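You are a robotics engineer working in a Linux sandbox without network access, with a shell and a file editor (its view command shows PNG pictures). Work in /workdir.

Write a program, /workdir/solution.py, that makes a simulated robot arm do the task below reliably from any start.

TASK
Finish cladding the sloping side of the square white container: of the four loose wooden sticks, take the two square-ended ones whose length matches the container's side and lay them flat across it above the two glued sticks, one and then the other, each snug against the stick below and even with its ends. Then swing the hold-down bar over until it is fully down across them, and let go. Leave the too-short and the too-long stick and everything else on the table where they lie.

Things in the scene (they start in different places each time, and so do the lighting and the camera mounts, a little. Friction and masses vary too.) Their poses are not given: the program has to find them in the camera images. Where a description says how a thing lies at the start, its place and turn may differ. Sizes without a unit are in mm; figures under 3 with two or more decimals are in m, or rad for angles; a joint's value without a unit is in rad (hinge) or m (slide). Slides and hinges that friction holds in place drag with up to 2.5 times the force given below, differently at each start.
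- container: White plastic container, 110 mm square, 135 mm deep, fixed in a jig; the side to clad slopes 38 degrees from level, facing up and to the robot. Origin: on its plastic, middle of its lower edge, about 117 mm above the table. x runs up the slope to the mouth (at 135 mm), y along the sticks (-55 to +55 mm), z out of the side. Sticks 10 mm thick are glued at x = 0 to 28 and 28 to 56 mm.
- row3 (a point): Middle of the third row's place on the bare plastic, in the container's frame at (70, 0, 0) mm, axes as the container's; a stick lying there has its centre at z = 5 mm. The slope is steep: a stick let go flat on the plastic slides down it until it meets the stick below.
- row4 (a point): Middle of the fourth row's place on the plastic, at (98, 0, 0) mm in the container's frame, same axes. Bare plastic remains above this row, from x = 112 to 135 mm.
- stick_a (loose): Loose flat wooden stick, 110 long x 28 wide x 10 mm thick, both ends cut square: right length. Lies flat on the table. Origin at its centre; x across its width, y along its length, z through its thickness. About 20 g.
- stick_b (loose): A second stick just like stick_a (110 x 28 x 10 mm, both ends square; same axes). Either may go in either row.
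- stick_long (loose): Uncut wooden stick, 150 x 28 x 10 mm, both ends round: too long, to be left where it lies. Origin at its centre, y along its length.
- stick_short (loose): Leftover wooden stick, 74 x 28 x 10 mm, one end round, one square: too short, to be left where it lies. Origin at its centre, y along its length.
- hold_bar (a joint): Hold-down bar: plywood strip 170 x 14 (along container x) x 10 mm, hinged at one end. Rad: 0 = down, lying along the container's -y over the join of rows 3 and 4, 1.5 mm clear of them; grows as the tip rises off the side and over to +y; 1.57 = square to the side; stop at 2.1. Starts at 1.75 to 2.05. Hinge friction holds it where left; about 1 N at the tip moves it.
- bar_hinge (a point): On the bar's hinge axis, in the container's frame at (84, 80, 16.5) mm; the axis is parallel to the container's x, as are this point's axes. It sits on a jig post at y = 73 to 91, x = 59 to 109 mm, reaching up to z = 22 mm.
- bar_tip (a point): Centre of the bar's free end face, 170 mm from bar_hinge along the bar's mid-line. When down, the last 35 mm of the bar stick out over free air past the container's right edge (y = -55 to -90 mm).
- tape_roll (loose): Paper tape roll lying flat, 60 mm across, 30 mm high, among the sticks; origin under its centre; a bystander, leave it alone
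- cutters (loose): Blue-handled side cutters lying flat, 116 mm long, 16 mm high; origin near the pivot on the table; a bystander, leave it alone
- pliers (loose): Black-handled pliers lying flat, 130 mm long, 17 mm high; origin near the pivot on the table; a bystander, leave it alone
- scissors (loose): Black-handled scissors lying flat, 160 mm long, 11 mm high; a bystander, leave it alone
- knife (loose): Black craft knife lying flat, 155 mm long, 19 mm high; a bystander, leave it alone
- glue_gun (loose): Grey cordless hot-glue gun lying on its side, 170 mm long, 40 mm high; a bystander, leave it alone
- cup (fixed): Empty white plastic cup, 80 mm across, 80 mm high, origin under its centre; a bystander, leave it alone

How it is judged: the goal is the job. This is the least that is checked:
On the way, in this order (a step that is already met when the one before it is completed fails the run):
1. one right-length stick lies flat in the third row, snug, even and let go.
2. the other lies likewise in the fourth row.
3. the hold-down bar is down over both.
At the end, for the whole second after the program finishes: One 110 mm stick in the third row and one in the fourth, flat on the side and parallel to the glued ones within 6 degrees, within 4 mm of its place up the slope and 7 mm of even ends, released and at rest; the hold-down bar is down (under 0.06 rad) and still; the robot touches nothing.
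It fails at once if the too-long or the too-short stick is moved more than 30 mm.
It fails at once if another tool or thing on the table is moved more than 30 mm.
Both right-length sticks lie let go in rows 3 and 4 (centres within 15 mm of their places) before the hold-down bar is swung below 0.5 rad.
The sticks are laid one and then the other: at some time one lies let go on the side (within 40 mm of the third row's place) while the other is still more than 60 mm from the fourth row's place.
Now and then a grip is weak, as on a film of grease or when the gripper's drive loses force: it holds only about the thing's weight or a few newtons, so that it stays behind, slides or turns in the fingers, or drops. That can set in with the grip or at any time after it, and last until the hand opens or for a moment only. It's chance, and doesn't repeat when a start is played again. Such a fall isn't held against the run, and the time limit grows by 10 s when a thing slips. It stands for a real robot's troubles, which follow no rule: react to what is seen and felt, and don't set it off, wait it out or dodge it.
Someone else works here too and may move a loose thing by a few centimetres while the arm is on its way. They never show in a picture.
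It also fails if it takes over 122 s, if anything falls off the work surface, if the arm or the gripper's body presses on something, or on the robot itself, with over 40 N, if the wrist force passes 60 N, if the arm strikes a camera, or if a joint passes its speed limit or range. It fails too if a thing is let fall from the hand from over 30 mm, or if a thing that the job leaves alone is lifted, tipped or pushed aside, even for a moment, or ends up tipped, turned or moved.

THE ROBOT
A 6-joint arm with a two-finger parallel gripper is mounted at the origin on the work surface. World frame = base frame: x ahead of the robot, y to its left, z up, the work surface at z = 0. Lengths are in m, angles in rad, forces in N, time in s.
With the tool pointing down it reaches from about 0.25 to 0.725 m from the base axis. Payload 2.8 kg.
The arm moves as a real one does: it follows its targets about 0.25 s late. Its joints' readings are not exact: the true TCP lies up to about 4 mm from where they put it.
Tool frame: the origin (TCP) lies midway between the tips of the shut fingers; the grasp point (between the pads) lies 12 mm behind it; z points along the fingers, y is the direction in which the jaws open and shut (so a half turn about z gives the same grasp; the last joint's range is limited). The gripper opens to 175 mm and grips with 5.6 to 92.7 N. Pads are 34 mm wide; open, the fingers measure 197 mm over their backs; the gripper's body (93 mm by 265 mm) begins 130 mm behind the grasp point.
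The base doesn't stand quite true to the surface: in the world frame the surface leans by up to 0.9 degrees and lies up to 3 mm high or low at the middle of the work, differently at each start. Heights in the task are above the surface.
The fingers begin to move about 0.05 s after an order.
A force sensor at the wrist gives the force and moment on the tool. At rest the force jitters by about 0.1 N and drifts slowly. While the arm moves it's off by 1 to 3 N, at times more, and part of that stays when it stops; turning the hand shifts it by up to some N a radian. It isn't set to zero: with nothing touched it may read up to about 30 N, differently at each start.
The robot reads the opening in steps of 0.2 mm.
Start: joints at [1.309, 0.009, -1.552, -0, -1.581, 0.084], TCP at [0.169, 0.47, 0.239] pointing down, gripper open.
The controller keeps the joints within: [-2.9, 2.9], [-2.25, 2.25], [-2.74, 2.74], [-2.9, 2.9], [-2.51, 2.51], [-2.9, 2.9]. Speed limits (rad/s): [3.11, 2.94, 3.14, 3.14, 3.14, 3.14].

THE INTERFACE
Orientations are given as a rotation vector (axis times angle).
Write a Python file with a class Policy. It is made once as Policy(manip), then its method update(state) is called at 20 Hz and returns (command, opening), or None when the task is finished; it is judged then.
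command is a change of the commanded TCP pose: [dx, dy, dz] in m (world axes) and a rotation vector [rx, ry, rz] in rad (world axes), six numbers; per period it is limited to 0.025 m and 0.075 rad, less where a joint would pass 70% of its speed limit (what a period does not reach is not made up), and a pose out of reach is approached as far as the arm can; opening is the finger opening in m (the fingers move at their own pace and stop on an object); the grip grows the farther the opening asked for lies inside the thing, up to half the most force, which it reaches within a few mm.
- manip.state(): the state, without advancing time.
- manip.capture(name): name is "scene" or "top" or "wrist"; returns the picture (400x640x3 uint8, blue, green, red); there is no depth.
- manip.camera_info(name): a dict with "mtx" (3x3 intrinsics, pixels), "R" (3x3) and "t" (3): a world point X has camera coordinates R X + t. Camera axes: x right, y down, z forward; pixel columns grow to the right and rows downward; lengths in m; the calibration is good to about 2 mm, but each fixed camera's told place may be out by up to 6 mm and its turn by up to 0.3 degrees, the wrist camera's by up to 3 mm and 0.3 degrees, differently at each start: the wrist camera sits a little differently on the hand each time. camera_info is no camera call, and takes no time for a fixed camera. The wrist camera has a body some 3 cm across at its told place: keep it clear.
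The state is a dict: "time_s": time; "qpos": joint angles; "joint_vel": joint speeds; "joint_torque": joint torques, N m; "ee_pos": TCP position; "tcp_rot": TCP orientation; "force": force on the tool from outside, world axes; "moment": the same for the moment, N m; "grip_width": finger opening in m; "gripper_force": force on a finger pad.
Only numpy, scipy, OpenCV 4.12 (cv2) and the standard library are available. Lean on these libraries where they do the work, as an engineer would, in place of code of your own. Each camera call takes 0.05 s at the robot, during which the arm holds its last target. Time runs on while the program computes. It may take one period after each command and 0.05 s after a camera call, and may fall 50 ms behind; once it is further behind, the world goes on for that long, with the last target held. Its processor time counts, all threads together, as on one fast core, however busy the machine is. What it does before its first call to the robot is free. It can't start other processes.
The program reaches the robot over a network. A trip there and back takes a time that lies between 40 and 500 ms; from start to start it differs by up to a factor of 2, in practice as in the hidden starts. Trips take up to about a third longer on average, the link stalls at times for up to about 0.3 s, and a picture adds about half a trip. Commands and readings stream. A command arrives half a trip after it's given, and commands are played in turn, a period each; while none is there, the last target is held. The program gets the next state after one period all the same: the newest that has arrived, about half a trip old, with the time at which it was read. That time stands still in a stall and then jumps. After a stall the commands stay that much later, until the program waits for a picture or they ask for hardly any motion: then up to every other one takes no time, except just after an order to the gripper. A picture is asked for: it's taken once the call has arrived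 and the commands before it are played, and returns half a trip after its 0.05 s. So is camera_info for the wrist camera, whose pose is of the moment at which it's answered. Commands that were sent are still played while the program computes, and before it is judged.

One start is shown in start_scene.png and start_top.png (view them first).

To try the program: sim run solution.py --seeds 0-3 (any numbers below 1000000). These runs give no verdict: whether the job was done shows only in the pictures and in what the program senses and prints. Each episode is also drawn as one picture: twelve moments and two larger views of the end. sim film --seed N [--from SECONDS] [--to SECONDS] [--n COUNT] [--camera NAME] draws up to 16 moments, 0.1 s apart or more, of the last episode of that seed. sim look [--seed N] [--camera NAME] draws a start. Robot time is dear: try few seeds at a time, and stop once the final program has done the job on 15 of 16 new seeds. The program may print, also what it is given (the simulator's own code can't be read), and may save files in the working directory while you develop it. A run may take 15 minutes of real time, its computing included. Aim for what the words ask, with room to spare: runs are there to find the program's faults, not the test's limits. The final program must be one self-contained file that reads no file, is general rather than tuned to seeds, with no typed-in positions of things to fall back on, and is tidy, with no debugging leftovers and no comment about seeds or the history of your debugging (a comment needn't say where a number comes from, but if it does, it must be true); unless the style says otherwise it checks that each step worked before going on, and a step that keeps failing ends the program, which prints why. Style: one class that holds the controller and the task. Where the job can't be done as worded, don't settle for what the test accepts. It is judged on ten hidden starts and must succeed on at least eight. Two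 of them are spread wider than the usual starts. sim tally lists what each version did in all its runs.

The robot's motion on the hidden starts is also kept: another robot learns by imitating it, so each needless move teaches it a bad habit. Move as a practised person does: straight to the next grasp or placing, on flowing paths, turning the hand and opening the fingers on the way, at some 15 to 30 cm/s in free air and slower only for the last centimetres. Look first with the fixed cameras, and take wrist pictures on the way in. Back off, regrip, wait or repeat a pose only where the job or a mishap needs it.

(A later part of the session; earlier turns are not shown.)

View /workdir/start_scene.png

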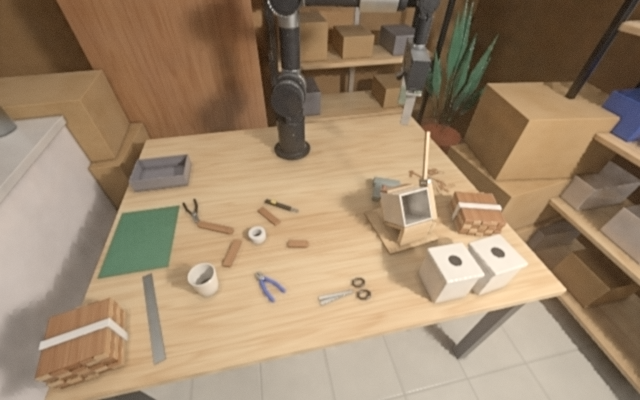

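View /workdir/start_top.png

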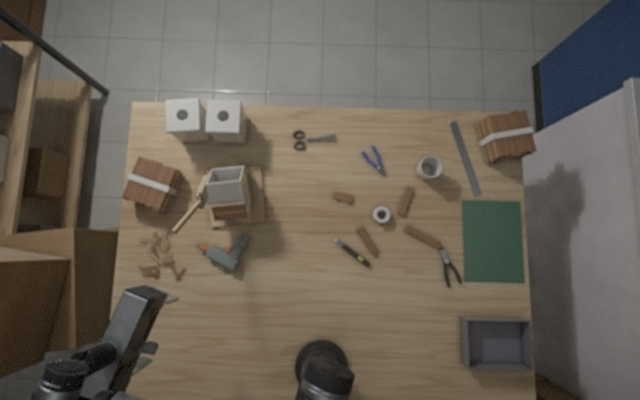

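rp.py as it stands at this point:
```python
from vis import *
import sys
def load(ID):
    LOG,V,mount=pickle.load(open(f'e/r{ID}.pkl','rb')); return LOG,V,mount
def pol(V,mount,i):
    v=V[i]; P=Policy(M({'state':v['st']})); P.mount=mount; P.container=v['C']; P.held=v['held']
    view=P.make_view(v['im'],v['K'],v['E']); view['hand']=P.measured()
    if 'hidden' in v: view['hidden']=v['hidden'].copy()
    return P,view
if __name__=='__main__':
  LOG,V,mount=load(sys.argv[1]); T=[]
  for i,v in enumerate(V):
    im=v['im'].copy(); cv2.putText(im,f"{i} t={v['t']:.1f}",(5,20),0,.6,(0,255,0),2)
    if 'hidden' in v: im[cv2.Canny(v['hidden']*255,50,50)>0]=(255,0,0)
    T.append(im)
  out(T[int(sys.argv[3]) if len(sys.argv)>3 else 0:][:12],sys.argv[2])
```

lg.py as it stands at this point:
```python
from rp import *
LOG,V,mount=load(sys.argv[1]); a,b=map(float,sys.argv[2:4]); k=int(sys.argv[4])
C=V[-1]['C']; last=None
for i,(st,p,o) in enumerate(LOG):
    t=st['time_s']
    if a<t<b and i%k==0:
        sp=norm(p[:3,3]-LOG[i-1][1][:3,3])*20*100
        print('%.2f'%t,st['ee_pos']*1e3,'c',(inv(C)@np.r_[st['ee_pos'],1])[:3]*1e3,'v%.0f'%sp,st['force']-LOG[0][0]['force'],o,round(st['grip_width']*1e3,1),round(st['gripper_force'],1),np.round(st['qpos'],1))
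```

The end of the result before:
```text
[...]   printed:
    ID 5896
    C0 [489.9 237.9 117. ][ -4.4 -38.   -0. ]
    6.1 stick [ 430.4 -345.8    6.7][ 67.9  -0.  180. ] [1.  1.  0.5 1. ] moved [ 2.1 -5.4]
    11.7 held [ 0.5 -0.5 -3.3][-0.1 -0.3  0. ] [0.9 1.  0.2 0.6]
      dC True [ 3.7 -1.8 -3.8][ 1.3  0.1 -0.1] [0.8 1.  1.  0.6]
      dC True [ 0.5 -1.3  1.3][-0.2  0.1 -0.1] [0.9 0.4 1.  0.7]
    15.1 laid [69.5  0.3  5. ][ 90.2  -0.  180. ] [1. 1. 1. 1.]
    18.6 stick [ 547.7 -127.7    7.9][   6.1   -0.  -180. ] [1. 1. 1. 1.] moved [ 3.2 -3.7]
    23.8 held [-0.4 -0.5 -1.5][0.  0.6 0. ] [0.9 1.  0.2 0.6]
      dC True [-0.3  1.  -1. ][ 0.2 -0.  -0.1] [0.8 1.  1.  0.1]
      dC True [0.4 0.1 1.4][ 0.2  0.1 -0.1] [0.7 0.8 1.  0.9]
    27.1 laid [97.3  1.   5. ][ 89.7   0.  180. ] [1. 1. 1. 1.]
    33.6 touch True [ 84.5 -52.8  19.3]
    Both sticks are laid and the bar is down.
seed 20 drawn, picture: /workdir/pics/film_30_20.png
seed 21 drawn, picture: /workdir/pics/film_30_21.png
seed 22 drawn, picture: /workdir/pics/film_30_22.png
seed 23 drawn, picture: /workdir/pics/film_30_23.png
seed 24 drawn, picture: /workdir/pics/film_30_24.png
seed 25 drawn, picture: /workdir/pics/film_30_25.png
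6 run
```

```bash
cd /workdir; cat > st.py <<'E'
from rp import *
for ID in sys.argv[1:]:
    LOG,V,mount=load(ID); C=V[-1]['C']; F0=LOG[0][0]['force']; out_=[]
    f=np.array([norm(s['force']-F0) for s,_,_ in LOG]); t=np.array([s['time_s'] for s,_,_ in LOG])
    pk=[(round(float(t[i]),1),round(float(f[i]))) for i in range(len(f)) if f[i]>8 and f[i]==f[max(0,i-15):i+15].max()]
    jv=np.array([s['joint_vel'] for s,_,_ in LOG]); i,j=np.unravel_index(abs(jv).argmax(),jv.shape)
    rel=[k for k in range(1,len(LOG)) if LOG[k][2]==.033 and LOG[k-1][2]==.018]
    R=[]
    for k in rel:
        w=[v for v in V if v['t']>t[k]][0]; Cw=w['C']; R.append(((inv(Cw)@LOG[k][1])[:3,3]*1e3,(inv(Cw)@np.r_[LOG[k+14][0]['ee_pos'],1])[:3]*1e3))
    Q=np.array([s['qpos'] for s,_,_ in LOG])
    print(ID,pk,'jv',j,round(jv[i,j],2),round(t[i],1),'qmax',abs(Q).max(0).round(2).tolist(),R)
E
python3 st.py 89977 51203 35151 110201 16622 5896; python3 rp.py 51203 /tmp/a.png 0; cat > t10.py <<'E'
from rp import *
for ID in (89977,110201):
  LOG,V,mount=load(ID); i=[k for k,v in enumerate(V) if v['held'] is not None][0]
  P,v=pol(V,mount,i); hook(P); P.measure_held(v); P.measure_container(v); del TILES[-2]
  P,v=pol(V,mount,i+1); P.measure_container(v); hook(P); P.measure_laid(v,.07)
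out(TILES,'/tmp/b.png')
E
python3 t10.py
```

View /tmp/a.png

View /tmp/b.png

```text
89977 [(37.4, 24)] jv 0 1.3 13.4 qmax [1.38, 1.02, 2.53, 0.67, 1.7, 1.65] [(array([87.3, -1.1,  4.4]), array([87.6, -1. ,  4.6])), (array([115.4,  -0.5,   4.4]), array([115.8,  -0.4,   4.7]))]
51203 [(36.8, 15)] jv 5 -1.89 16.8 qmax [1.31, 0.63, 2.14, 0.7, 1.61, 2.36] [(array([87.6, -1.1,  4.1]), array([87.9, -1. ,  4.3])), (array([115.5,   0.5,   4.2]), array([115.9,   1.8,   5. ]))]
35151 [(22.1, 24), (29.6, 18)] jv 1 1.69 15.0 qmax [1.31, 0.88, 2.47, 0.66, 1.62, 1.95] [(array([87.4, -0.2,  4.1]), array([87.6, -0.2,  4.3])), (array([115.5,  -0.7,   5.2]), array([115.8,  -0.8,   5.4]))]
110201 [(7.9, 8), (12.8, 19), (12.8, 19), (12.8, 19), (12.8, 19), (32.6, 14)] jv 5 1.22 9.9 qmax [1.31, 0.75, 2.31, 0.71, 1.65, 1.82] [(array([87.5, -0.1,  5.3]), array([87.8,  0.2,  5.6])), (array([115.3,  -0.1,   4.4]), array([115.5,   0.1,   4.7]))]
16622 [(12.8, 17), (30.6, 16)] jv 5 -1.62 15.8 qmax [1.31, 0.52, 2.21, 0.62, 1.6, 2.22] [(array([87.6,  1. ,  4.2]), array([87.7,  1.3,  4.4])), (array([115.4,  -0. ,   4. ]), array([115.7,   0.1,   4.3]))]
5896 [(34.1, 17)] jv 5 1.01 10.5 qmax [1.31, 0.6, 2.25, 0.65, 1.63, 1.79] [(array([87.5, -0.5,  3.7]), array([88.1, -0.1,  4.2])), (array([115.5,   0.4,   5.5]), array([116.1,   0.7,   6. ]))]
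   fit [0.88, 1.0, 0.31, 0.56] [-0.1, -0.03, -0.23, -0.17]
   fit [1.0, 1.0, 1.0] [-0.01, 0.01, 0.02]
   fit [1.0, 1.0, 1.0, 0.44] [0.08, -0.09, -0.05, -0.86]
   fit [1.0, 0.44, 1.0, 1.0] [-0.05, 3.45, 0.04, 0.04]
   fit [0.88, 1.0, 0.25, 0.5] [-0.42, -0.25, -0.55, -0.33]
   fit [1.0, 1.0, 1.0] [0.0, 0.0, 0.11]
   fit [1.0, 1.0, 1.0, 0.38] [0.15, -0.24, -0.06, -1.43]
   fit [1.0, 1.0, 1.0, 1.0] [0.01, 1.21, 0.33, 0.33]
```

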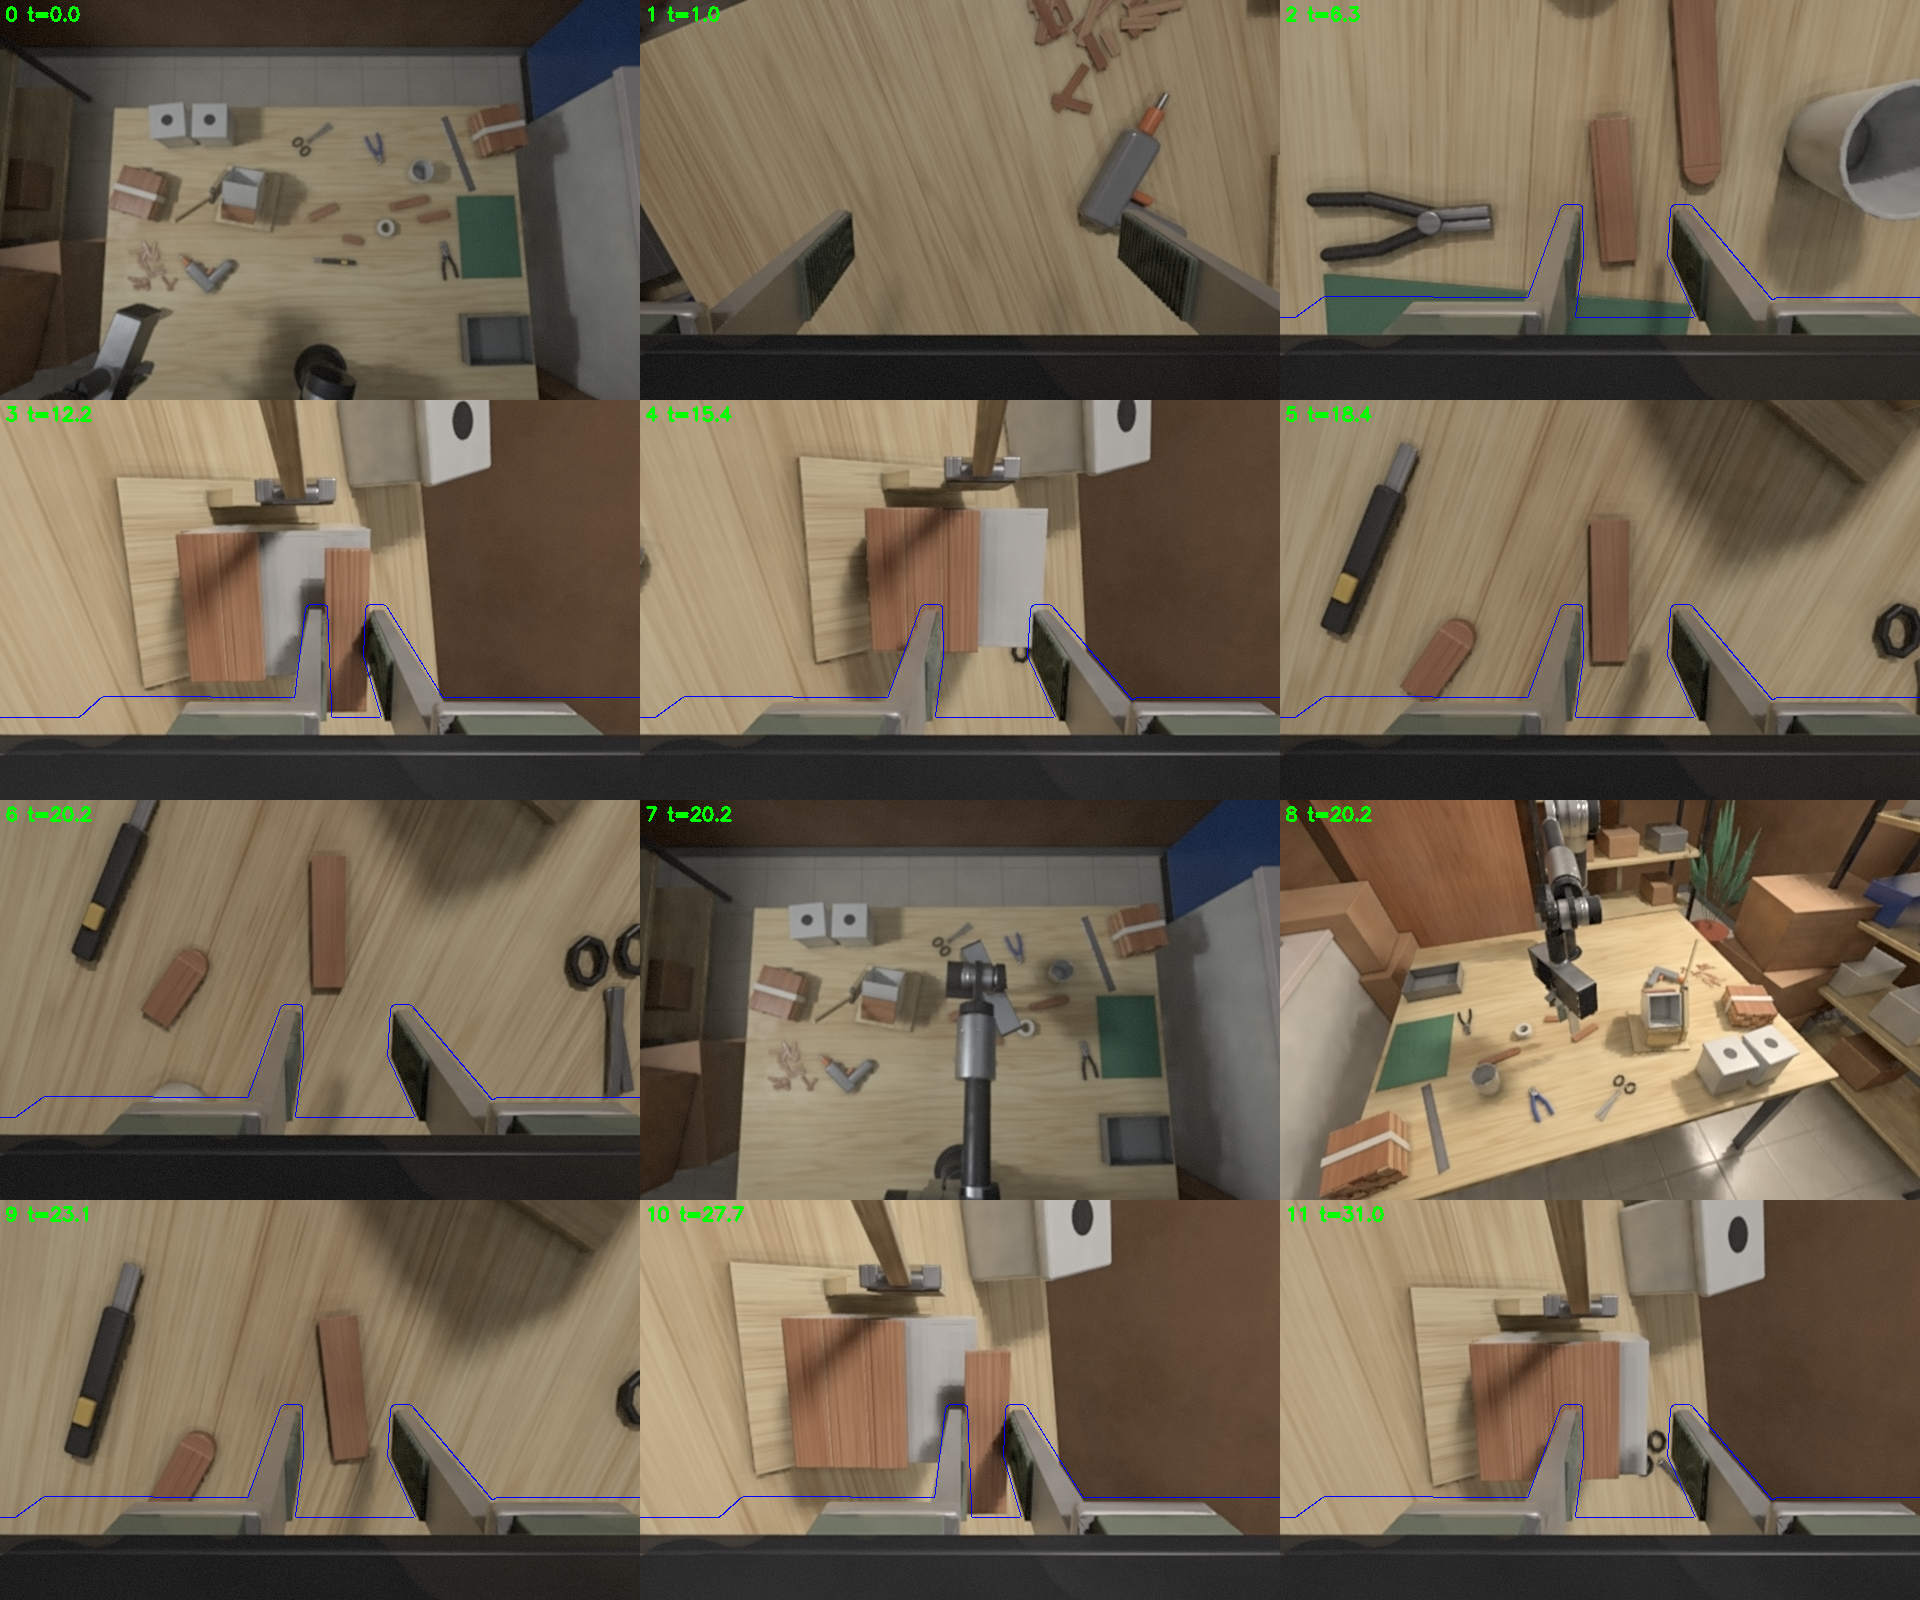

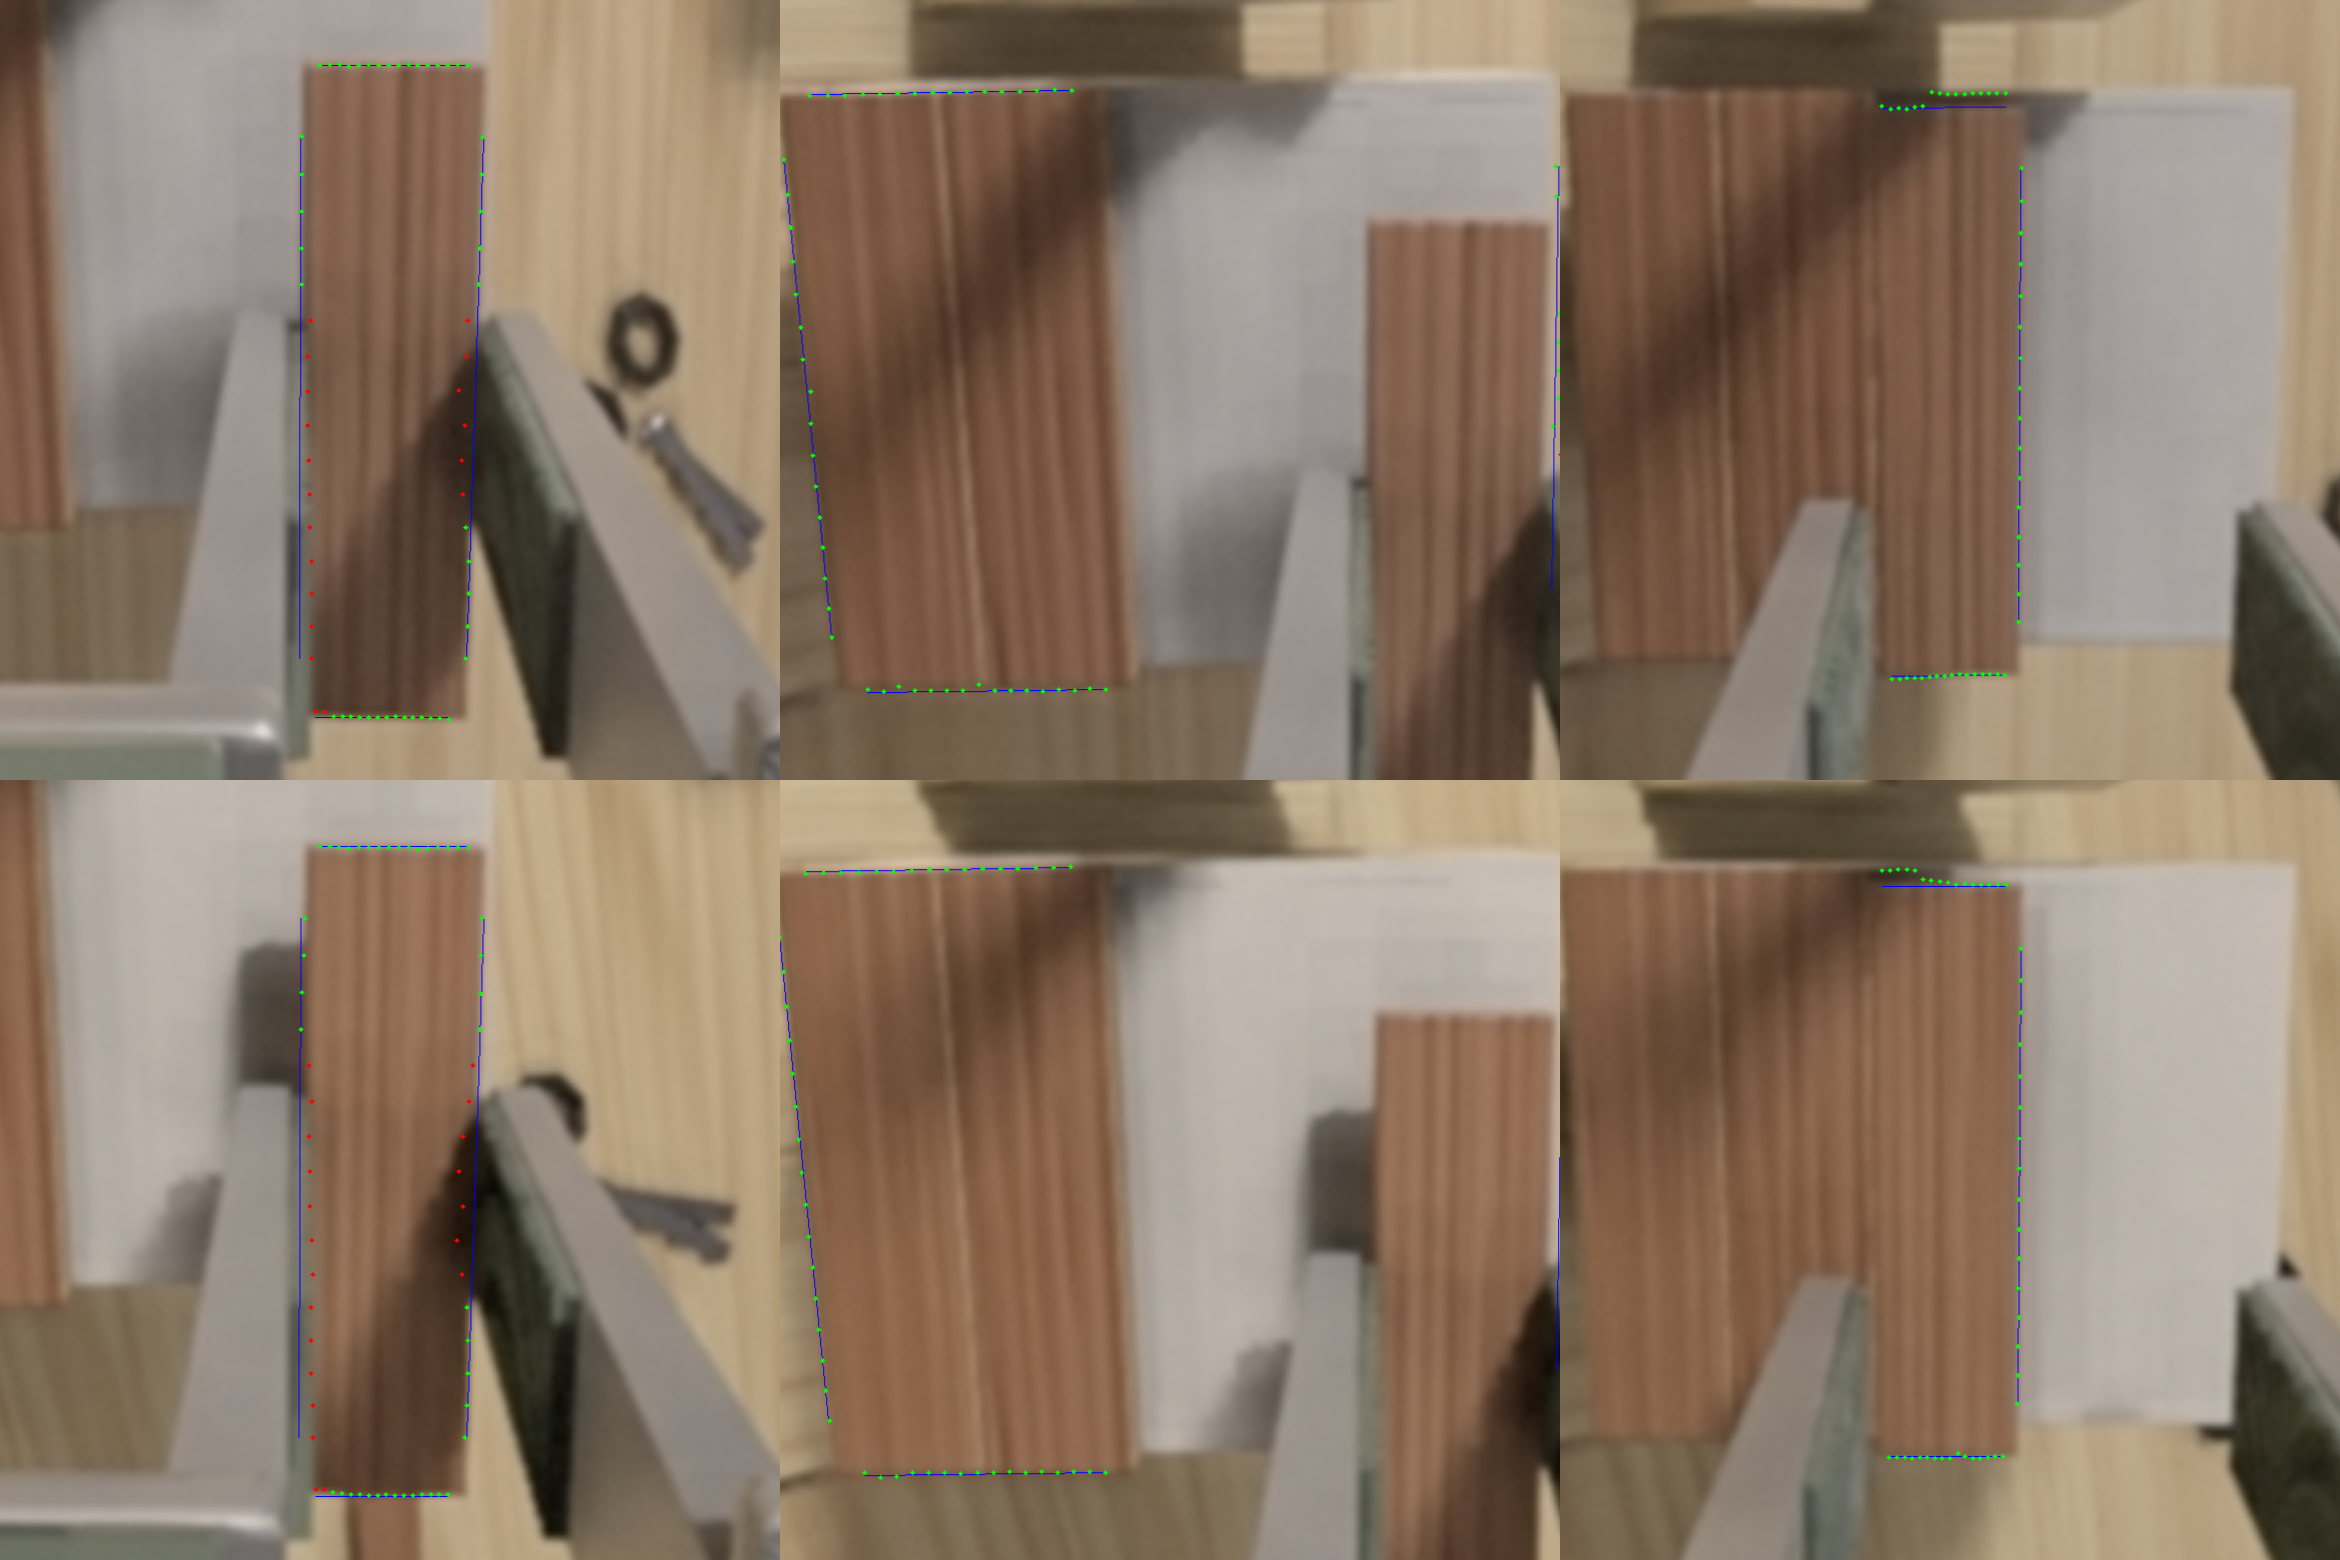

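```bash
cd /workdir; python3 lg.py 110201 12.3 14 2 | cut -c1-100; echo; python3 lg.py 16622 12.2 13.9 2 | cut -c1-100;echo; python3 lg.py 35151 21.6 23 2 | cut -c1-100; echo; python3 lg.py 89977 15.8 17.4 2 | cut -c1-100; cat > t11.py <<'E'
from rp import *
for ID,i,b in ((51203,5,(.025,.052)),(51203,6,(.075,.102)),(51203,9,(.025,.052)),(89977,2,(.025,.052))):
  LOG,V,mount=load(ID); P,v=pol(V,mount,i); hook(P); g=P.measured()@P.frame([b[0],0,b[1]]); r=P.measure_table_stick(v,g); print(r is not None and show(r))
out(TILES[:9])
E
python3 t11.py
```

View /tmp/a.png

```text
12.34 [498.3 259.5 185.4] c [95.1 -0.1 14.1] v0 [-0.1 -0.2 -0.1] 0.018 27.3 46.3 [ 1.  -0.2 -2.1 -0.
12.44 [498.2 259.7 180.9] c [92.2  0.  10.7] v0 [ 0.  -0.2  0. ] 0.018 27.3 46.3 [ 1.  -0.2 -2.1 -0.
12.53 [498.2 259.8 178.2] c [90.5  0.2  8.6] v0 [-0.   0.1  0. ] 0.033 27.3 46.3 [ 1.  -0.2 -2.1 -0.
12.63 [498.4 259.9 177. ] c [89.9  0.3  7.6] v0 [-8.5 -0.7 11.1] 0.033 27.3 46.4 [ 1.  -0.2 -2.1 -0.
12.73 [498.4 259.9 177. ] c [89.9  0.3  7.5] v0 [-10.6  -1.6  13. ] 0.033 27.3 46.4 [ 1.  -0.2 -2.1 
12.78 [498.4 259.9 177. ] c [89.9  0.3  7.5] v0 [-11.8  -2.1  14.3] 0.033 27.3 46.4 [ 1.  -0.2 -2.1 
12.78 [498.4 259.9 177. ] c [89.9  0.3  7.5] v0 [-11.8  -2.1  14.3] 0.033 27.3 46.4 [ 1.  -0.2 -2.1 
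13.04 [498.  260.2 174.7] c [88.1  0.5  5.9] v3 [-0.3  0.2  0.1] 0.033 33.0 0.0 [ 1.  -0.2 -2.1 -0.7
13.12 [498.  260.2 174.6] c [88.1  0.5  5.9] v10 [-0.2  0.2  0.3] 0.033 33.0 0.0 [ 1.  -0.2 -2.1 -0.
13.22 [498.  260.2 174.6] c [88.1  0.5  5.9] v16 [-0.1  0.2  0.2] 0.033 33.0 0.0 [ 1.  -0.2 -2.1 -0.
13.33 [498.  260.2 174.6] c [88.1  0.5  5.9] v16 [-0.2  0.1  0.3] 0.033 33.0 0.0 [ 1.  -0.2 -2.1 -0.
13.43 [498.  260.2 174.6] c [88.1  0.5  5.9] v10 [-0.1  0.   0.2] 0.033 33.0 0.0 [ 1.  -0.2 -2.1 -0.
13.54 [498.  260.2 174.6] c [88.1  0.6  5.9] v4 [ 0.2 -0.2  0.2] 0.06 33.0 0.0 [ 1.  -0.2 -2.1 -0.7 
13.63 [496.5 260.2 175.5] c [87.5  0.2  7.5] v0 [ 1.   0.1 -1. ] 0.06 33.0 0.0 [ 1.  -0.2 -2.1 -0.7 
13.74 [490.5 259.2 181.3] c [86.5 -1.9 15.6] v0 [ 0.3  0.4 -1.5] 0.06 33.0 0.0 [ 1.  -0.2 -2.1 -0.7 
13.84 [483.5 258.8 192.8] c [88.3 -3.6 28.8] v0 [0.5 0.9 0.4] 0.06 33.0 0.0 [ 1.  -0.3 -2.1 -0.7 -1.
13.93 [476.6 255.8 202.4] c [89.3 -7.9 40.2] v0 [-0.4  0.2  0.9] 0.06 33.0 0.0 [ 1.  -0.3 -2.1 -0.7 

12.23 [610.7 194.4 189. ] c [95.8  1.1 15.7] v0 [ 0.   0.3 -0.7] 0.018 27.6 46.3 [ 0.6 -0.2 -2.1 -0.
12.33 [610.9 194.7 184.4] c [93.   1.5 11.9] v0 [-0.3  0.5 -0.6] 0.018 27.6 46.3 [ 0.6 -0.2 -2.1 -0.
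12.43 [611.  194.9 181.3] c [91.2  1.7  9.4] v0 [-0.2 -0.  -0.6] 0.018 27.6 46.3 [ 0.6 -0.2 -2.1 -0.
12.53 [611.  195.1 179. ] c [89.8  1.8  7.6] v0 [ 0.1 -0.  -0.7] 0.033 27.6 46.3 [ 0.6 -0.2 -2.1 -0.
12.62 [611.  195.1 178.1] c [89.3  1.9  6.9] v0 [-8.6  0.   7.8] 0.033 27.6 46.4 [ 0.6 -0.2 -2.1 -0.
12.72 [611.1 195.1 178. ] c [89.3  1.9  6.8] v0 [-11.8  -0.6  10. ] 0.033 27.6 46.4 [ 0.6 -0.2 -2.1 
12.81 [611.2 195.3 177.9] c [89.3  2.   6.7] v0 [ 0.3 -0.8 -1.1] 0.033 29.1 0.0 [ 0.6 -0.2 -2.1 -0.5
12.93 [611.  195.5 176.9] c [88.5  2.2  6. ] v3 [-0.1  0.1 -0.3] 0.033 32.8 0.0 [ 0.6 -0.2 -2.1 -0.5
13.03 [610.9 195.4 176.6] c [88.2  2.2  5.8] v10 [ 0.  -0.  -0.1] 0.033 33.0 0.0 [ 0.6 -0.2 -2.1 -0.
13.13 [610.9 195.4 176.6] c [88.2  2.2  5.8] v16 [-0.1  0.1 -0.2] 0.033 33.0 0.0 [ 0.6 -0.2 -2.1 -0.
13.22 [610.9 195.4 176.6] c [88.2  2.2  5.8] v16 [-0.2  0.  -0.1] 0.033 33.0 0.0 [ 0.6 -0.2 -2.1 -0.
13.32 [610.9 195.4 176.5] c [88.2  2.2  5.8] v11 [-0.1  0.   0.1] 0.033 33.0 0.0 [ 0.6 -0.2 -2.1 -0.
13.43 [609.8 195.1 177.4] c [87.8  1.9  7.1] v4 [ 1.   0.4 -1.4] 0.06 33.0 0.0 [ 0.6 -0.2 -2.1 -0.5 
13.53 [604.5 193.3 183.5] c [87.5  0.1 15.2] v0 [ 0.7  0.2 -1.3] 0.06 33.0 0.0 [ 0.6 -0.2 -2.1 -0.5 
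13.61 [599.3 191.4 191.1] c [88.1 -1.7 24.3] v0 [-0.5  0.8 -0.8] 0.06 33.0 0.0 [ 0.6 -0.2 -2.1 -0.5 
13.72 [591.3 186.4 203.6] c [89.5 -6.7 39.2] v0 [-0.6  0.5  0.3] 0.06 37.1 0.0 [ 0.6 -0.3 -2.1 -0.5 
13.82 [585.8 181.3 211. ] c [ 89.6 -11.8  48.4] v0 [-0.3 -0.5  1.1] 0.06 55.3 0.0 [ 0.6 -0.3 -2.1 -0

21.68 [507.6 197.  200.2] c [122.4  -2.   14.3] v0 [-0.1 -0.3 -0.4] 0.018 27.1 46.4 [ 0.7 -0.5 -2.3 
21.77 [507.7 197.5 195.9] c [119.9  -1.4  10.9] v0 [ 0.5 -0.2 -0.1] 0.018 27.1 46.4 [ 0.7 -0.5 -2.3 
21.88 [507.9 197.7 192.8] c [118.1  -1.1   8.3] v0 [-1.7 -1.3  3.3] 0.033 27.1 46.4 [ 0.7 -0.5 -2.3 
21.98 [508.2 197.9 191.9] c [117.8  -1.1   7.3] v0 [-5.1 -2.9  7.9] 0.033 27.1 46.4 [ 0.7 -0.5 -2.3 
22.09 [508.4 197.9 191.8] c [117.8  -1.    7.2] v0 [-13.6  -4.5  16.1] 0.033 27.1 46.4 [ 0.7 -0.5 -2
22.15 [508.4 197.9 191.7] c [117.8  -1.1   7.2] v0 [-15.7  -4.8  18.1] 0.033 27.1 46.4 [ 0.7 -0.5 -2
22.29 [508.1 198.2 189.9] c [116.5  -0.6   5.9] v1 [-0.4 -0.  -0.5] 0.033 32.3 0.0 [ 0.7 -0.5 -2.3 -
22.38 [507.9 198.  189.2] c [115.9  -0.8   5.5] v6 [-0.1 -0.3 -0. ] 0.033 33.0 0.0 [ 0.7 -0.5 -2.3 -
22.48 [507.9 198.  189.1] c [115.8  -0.9   5.4] v14 [-0.1 -0.2 -0.1] 0.033 33.0 0.0 [ 0.7 -0.5 -2.3 
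22.59 [507.8 198.  189.1] c [115.8  -0.8   5.4] v16 [-0.1 -0.3  0. ] 0.033 33.0 0.0 [ 0.7 -0.5 -2.3 
22.68 [507.8 198.  189.1] c [115.8  -0.8   5.4] v10 [ 0.2 -0.3 -0.3] 0.033 33.0 0.0 [ 0.7 -0.5 -2.3 
22.78 [507.4 198.8 189.4] c [115.7  -0.    5.9] v3 [ 0.8  0.2 -0.4] 0.06 33.0 0.0 [ 0.7 -0.5 -2.3 -0
22.88 [503.6 197.7 192.2] c [114.4  -0.8  10.5] v0 [ 0.5 -0.2 -0.4] 0.06 33.0 0.0 [ 0.7 -0.5 -2.3 -0
22.99 [496.2 197.  200.3] c [113.5  -1.1  21.4] v0 [ 0.4 -0.3 -0.7] 0.06 33.0 0.0 [ 0.8 -0.6 -2.3 -0

15.84 [445.2 178.3 186.3] c [96.8 -2.4 17.1] v0 [-0.1  0.3 -1. ] 0.018 27.6 46.3 [ 0.9 -0.7 -2.4 -0.
15.93 [445.2 178.9 181.6] c [93.9 -1.7 13.4] v0 [-0.2  0.4 -0.6] 0.018 27.6 46.3 [ 0.9 -0.7 -2.5 -0.
16.05 [445.2 179.3 177.4] c [91.4 -1.3 10.1] v0 [-0.4  0.  -0.8] 0.033 27.6 46.3 [ 0.9 -0.7 -2.5 -0.
16.12 [445.3 179.4 175.6] c [90.2 -1.2  8.6] v0 [-0.2  0.1 -0.9] 0.033 27.6 46.3 [ 0.9 -0.7 -2.5 -0.
16.23 [445.3 179.5 174. ] c [89.3 -1.   7.4] v0 [-0.2  0.1 -0.8] 0.033 27.6 46.3 [ 0.9 -0.7 -2.5 -0.
16.35 [445.3 179.6 173.3] c [88.9 -0.9  6.8] v0 [-0.1 -0.2 -0.4] 0.033 27.6 46.3 [ 0.9 -0.7 -2.5 -0.
16.44 [445.3 179.7 173.1] c [88.7 -0.8  6.6] v1 [-0.4 -0.2 -0.3] 0.033 31.5 0.0 [ 0.9 -0.7 -2.5 -0.6
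16.54 [445.2 179.7 172.9] c [88.6 -0.8  6.5] v6 [-0.2 -0.1 -0.3] 0.033 32.8 0.0 [ 0.9 -0.7 -2.5 -0.6
16.63 [445.2 179.7 172.8] c [88.5 -0.8  6.4] v13 [-0.2 -0.2 -0.3] 0.033 33.0 0.0 [ 0.9 -0.7 -2.5 -0.
16.74 [445.2 179.7 172.7] c [88.4 -0.8  6.4] v18 [-0.4 -0.  -0.2] 0.033 33.0 0.0 [ 0.9 -0.7 -2.5 -0.
16.83 [445.2 179.7 172.6] c [88.4 -0.8  6.4] v13 [-0.4 -0.  -0.3] 0.033 33.0 0.0 [ 0.9 -0.7 -2.5 -0.
16.94 [445.1 179.8 172.6] c [88.3 -0.7  6.4] v7 [-0.1 -0.1 -0.5] 0.06 33.0 0.0 [ 0.9 -0.7 -2.5 -0.6 
16.99 [445.  180.1 172.6] c [88.3 -0.5  6.4] v1 [ 0.1 -0.3 -0.2] 0.06 33.0 0.0 [ 0.9 -0.7 -2.5 -0.6 
17.12 [442.6 179.3 173.9] c [87.1 -1.2  8.9] v0 [ 0.2 -0.  -1.2] 0.06 33.0 0.0 [ 0.9 -0.7 -2.5 -0.6 
17.22 [438.  177.1 178.8] c [86.5 -3.4 15.6] v0 [ 0.5 -0.1 -1.2] 0.06 33.0 0.0 [ 0.9 -0.7 -2.5 -0.6 
17.35 [429.1 173.2 192. ] c [87.6 -7.2 31.6] v0 [0.  0.1 0.3] 0.06 33.0 0.0 [ 0.9 -0.8 -2.5 -0.6 -1.
   fit [1.0, 1.0, 0.06, 1.0] [-0.0, -0.32, 3.11, 0.13]
   fit [0.0, 0.0, 0.38, 0.31] [nan, nan, 1.19, 1.93]
False
   fit [1.0, 1.0, 0.06, 1.0] [0.02, -0.07, 3.08, 0.13]
False
   fit [1.0, 1.0, 0.44, 1.0] [0.01, 0.02, 3.34, 0.31]
[547.  -22.5   6.9] [114.5  -0.  180. ]
   fit [0.19, 1.0, 0.75, 1.0] [-0.2, -0.06, 0.23, 0.19]
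False
```

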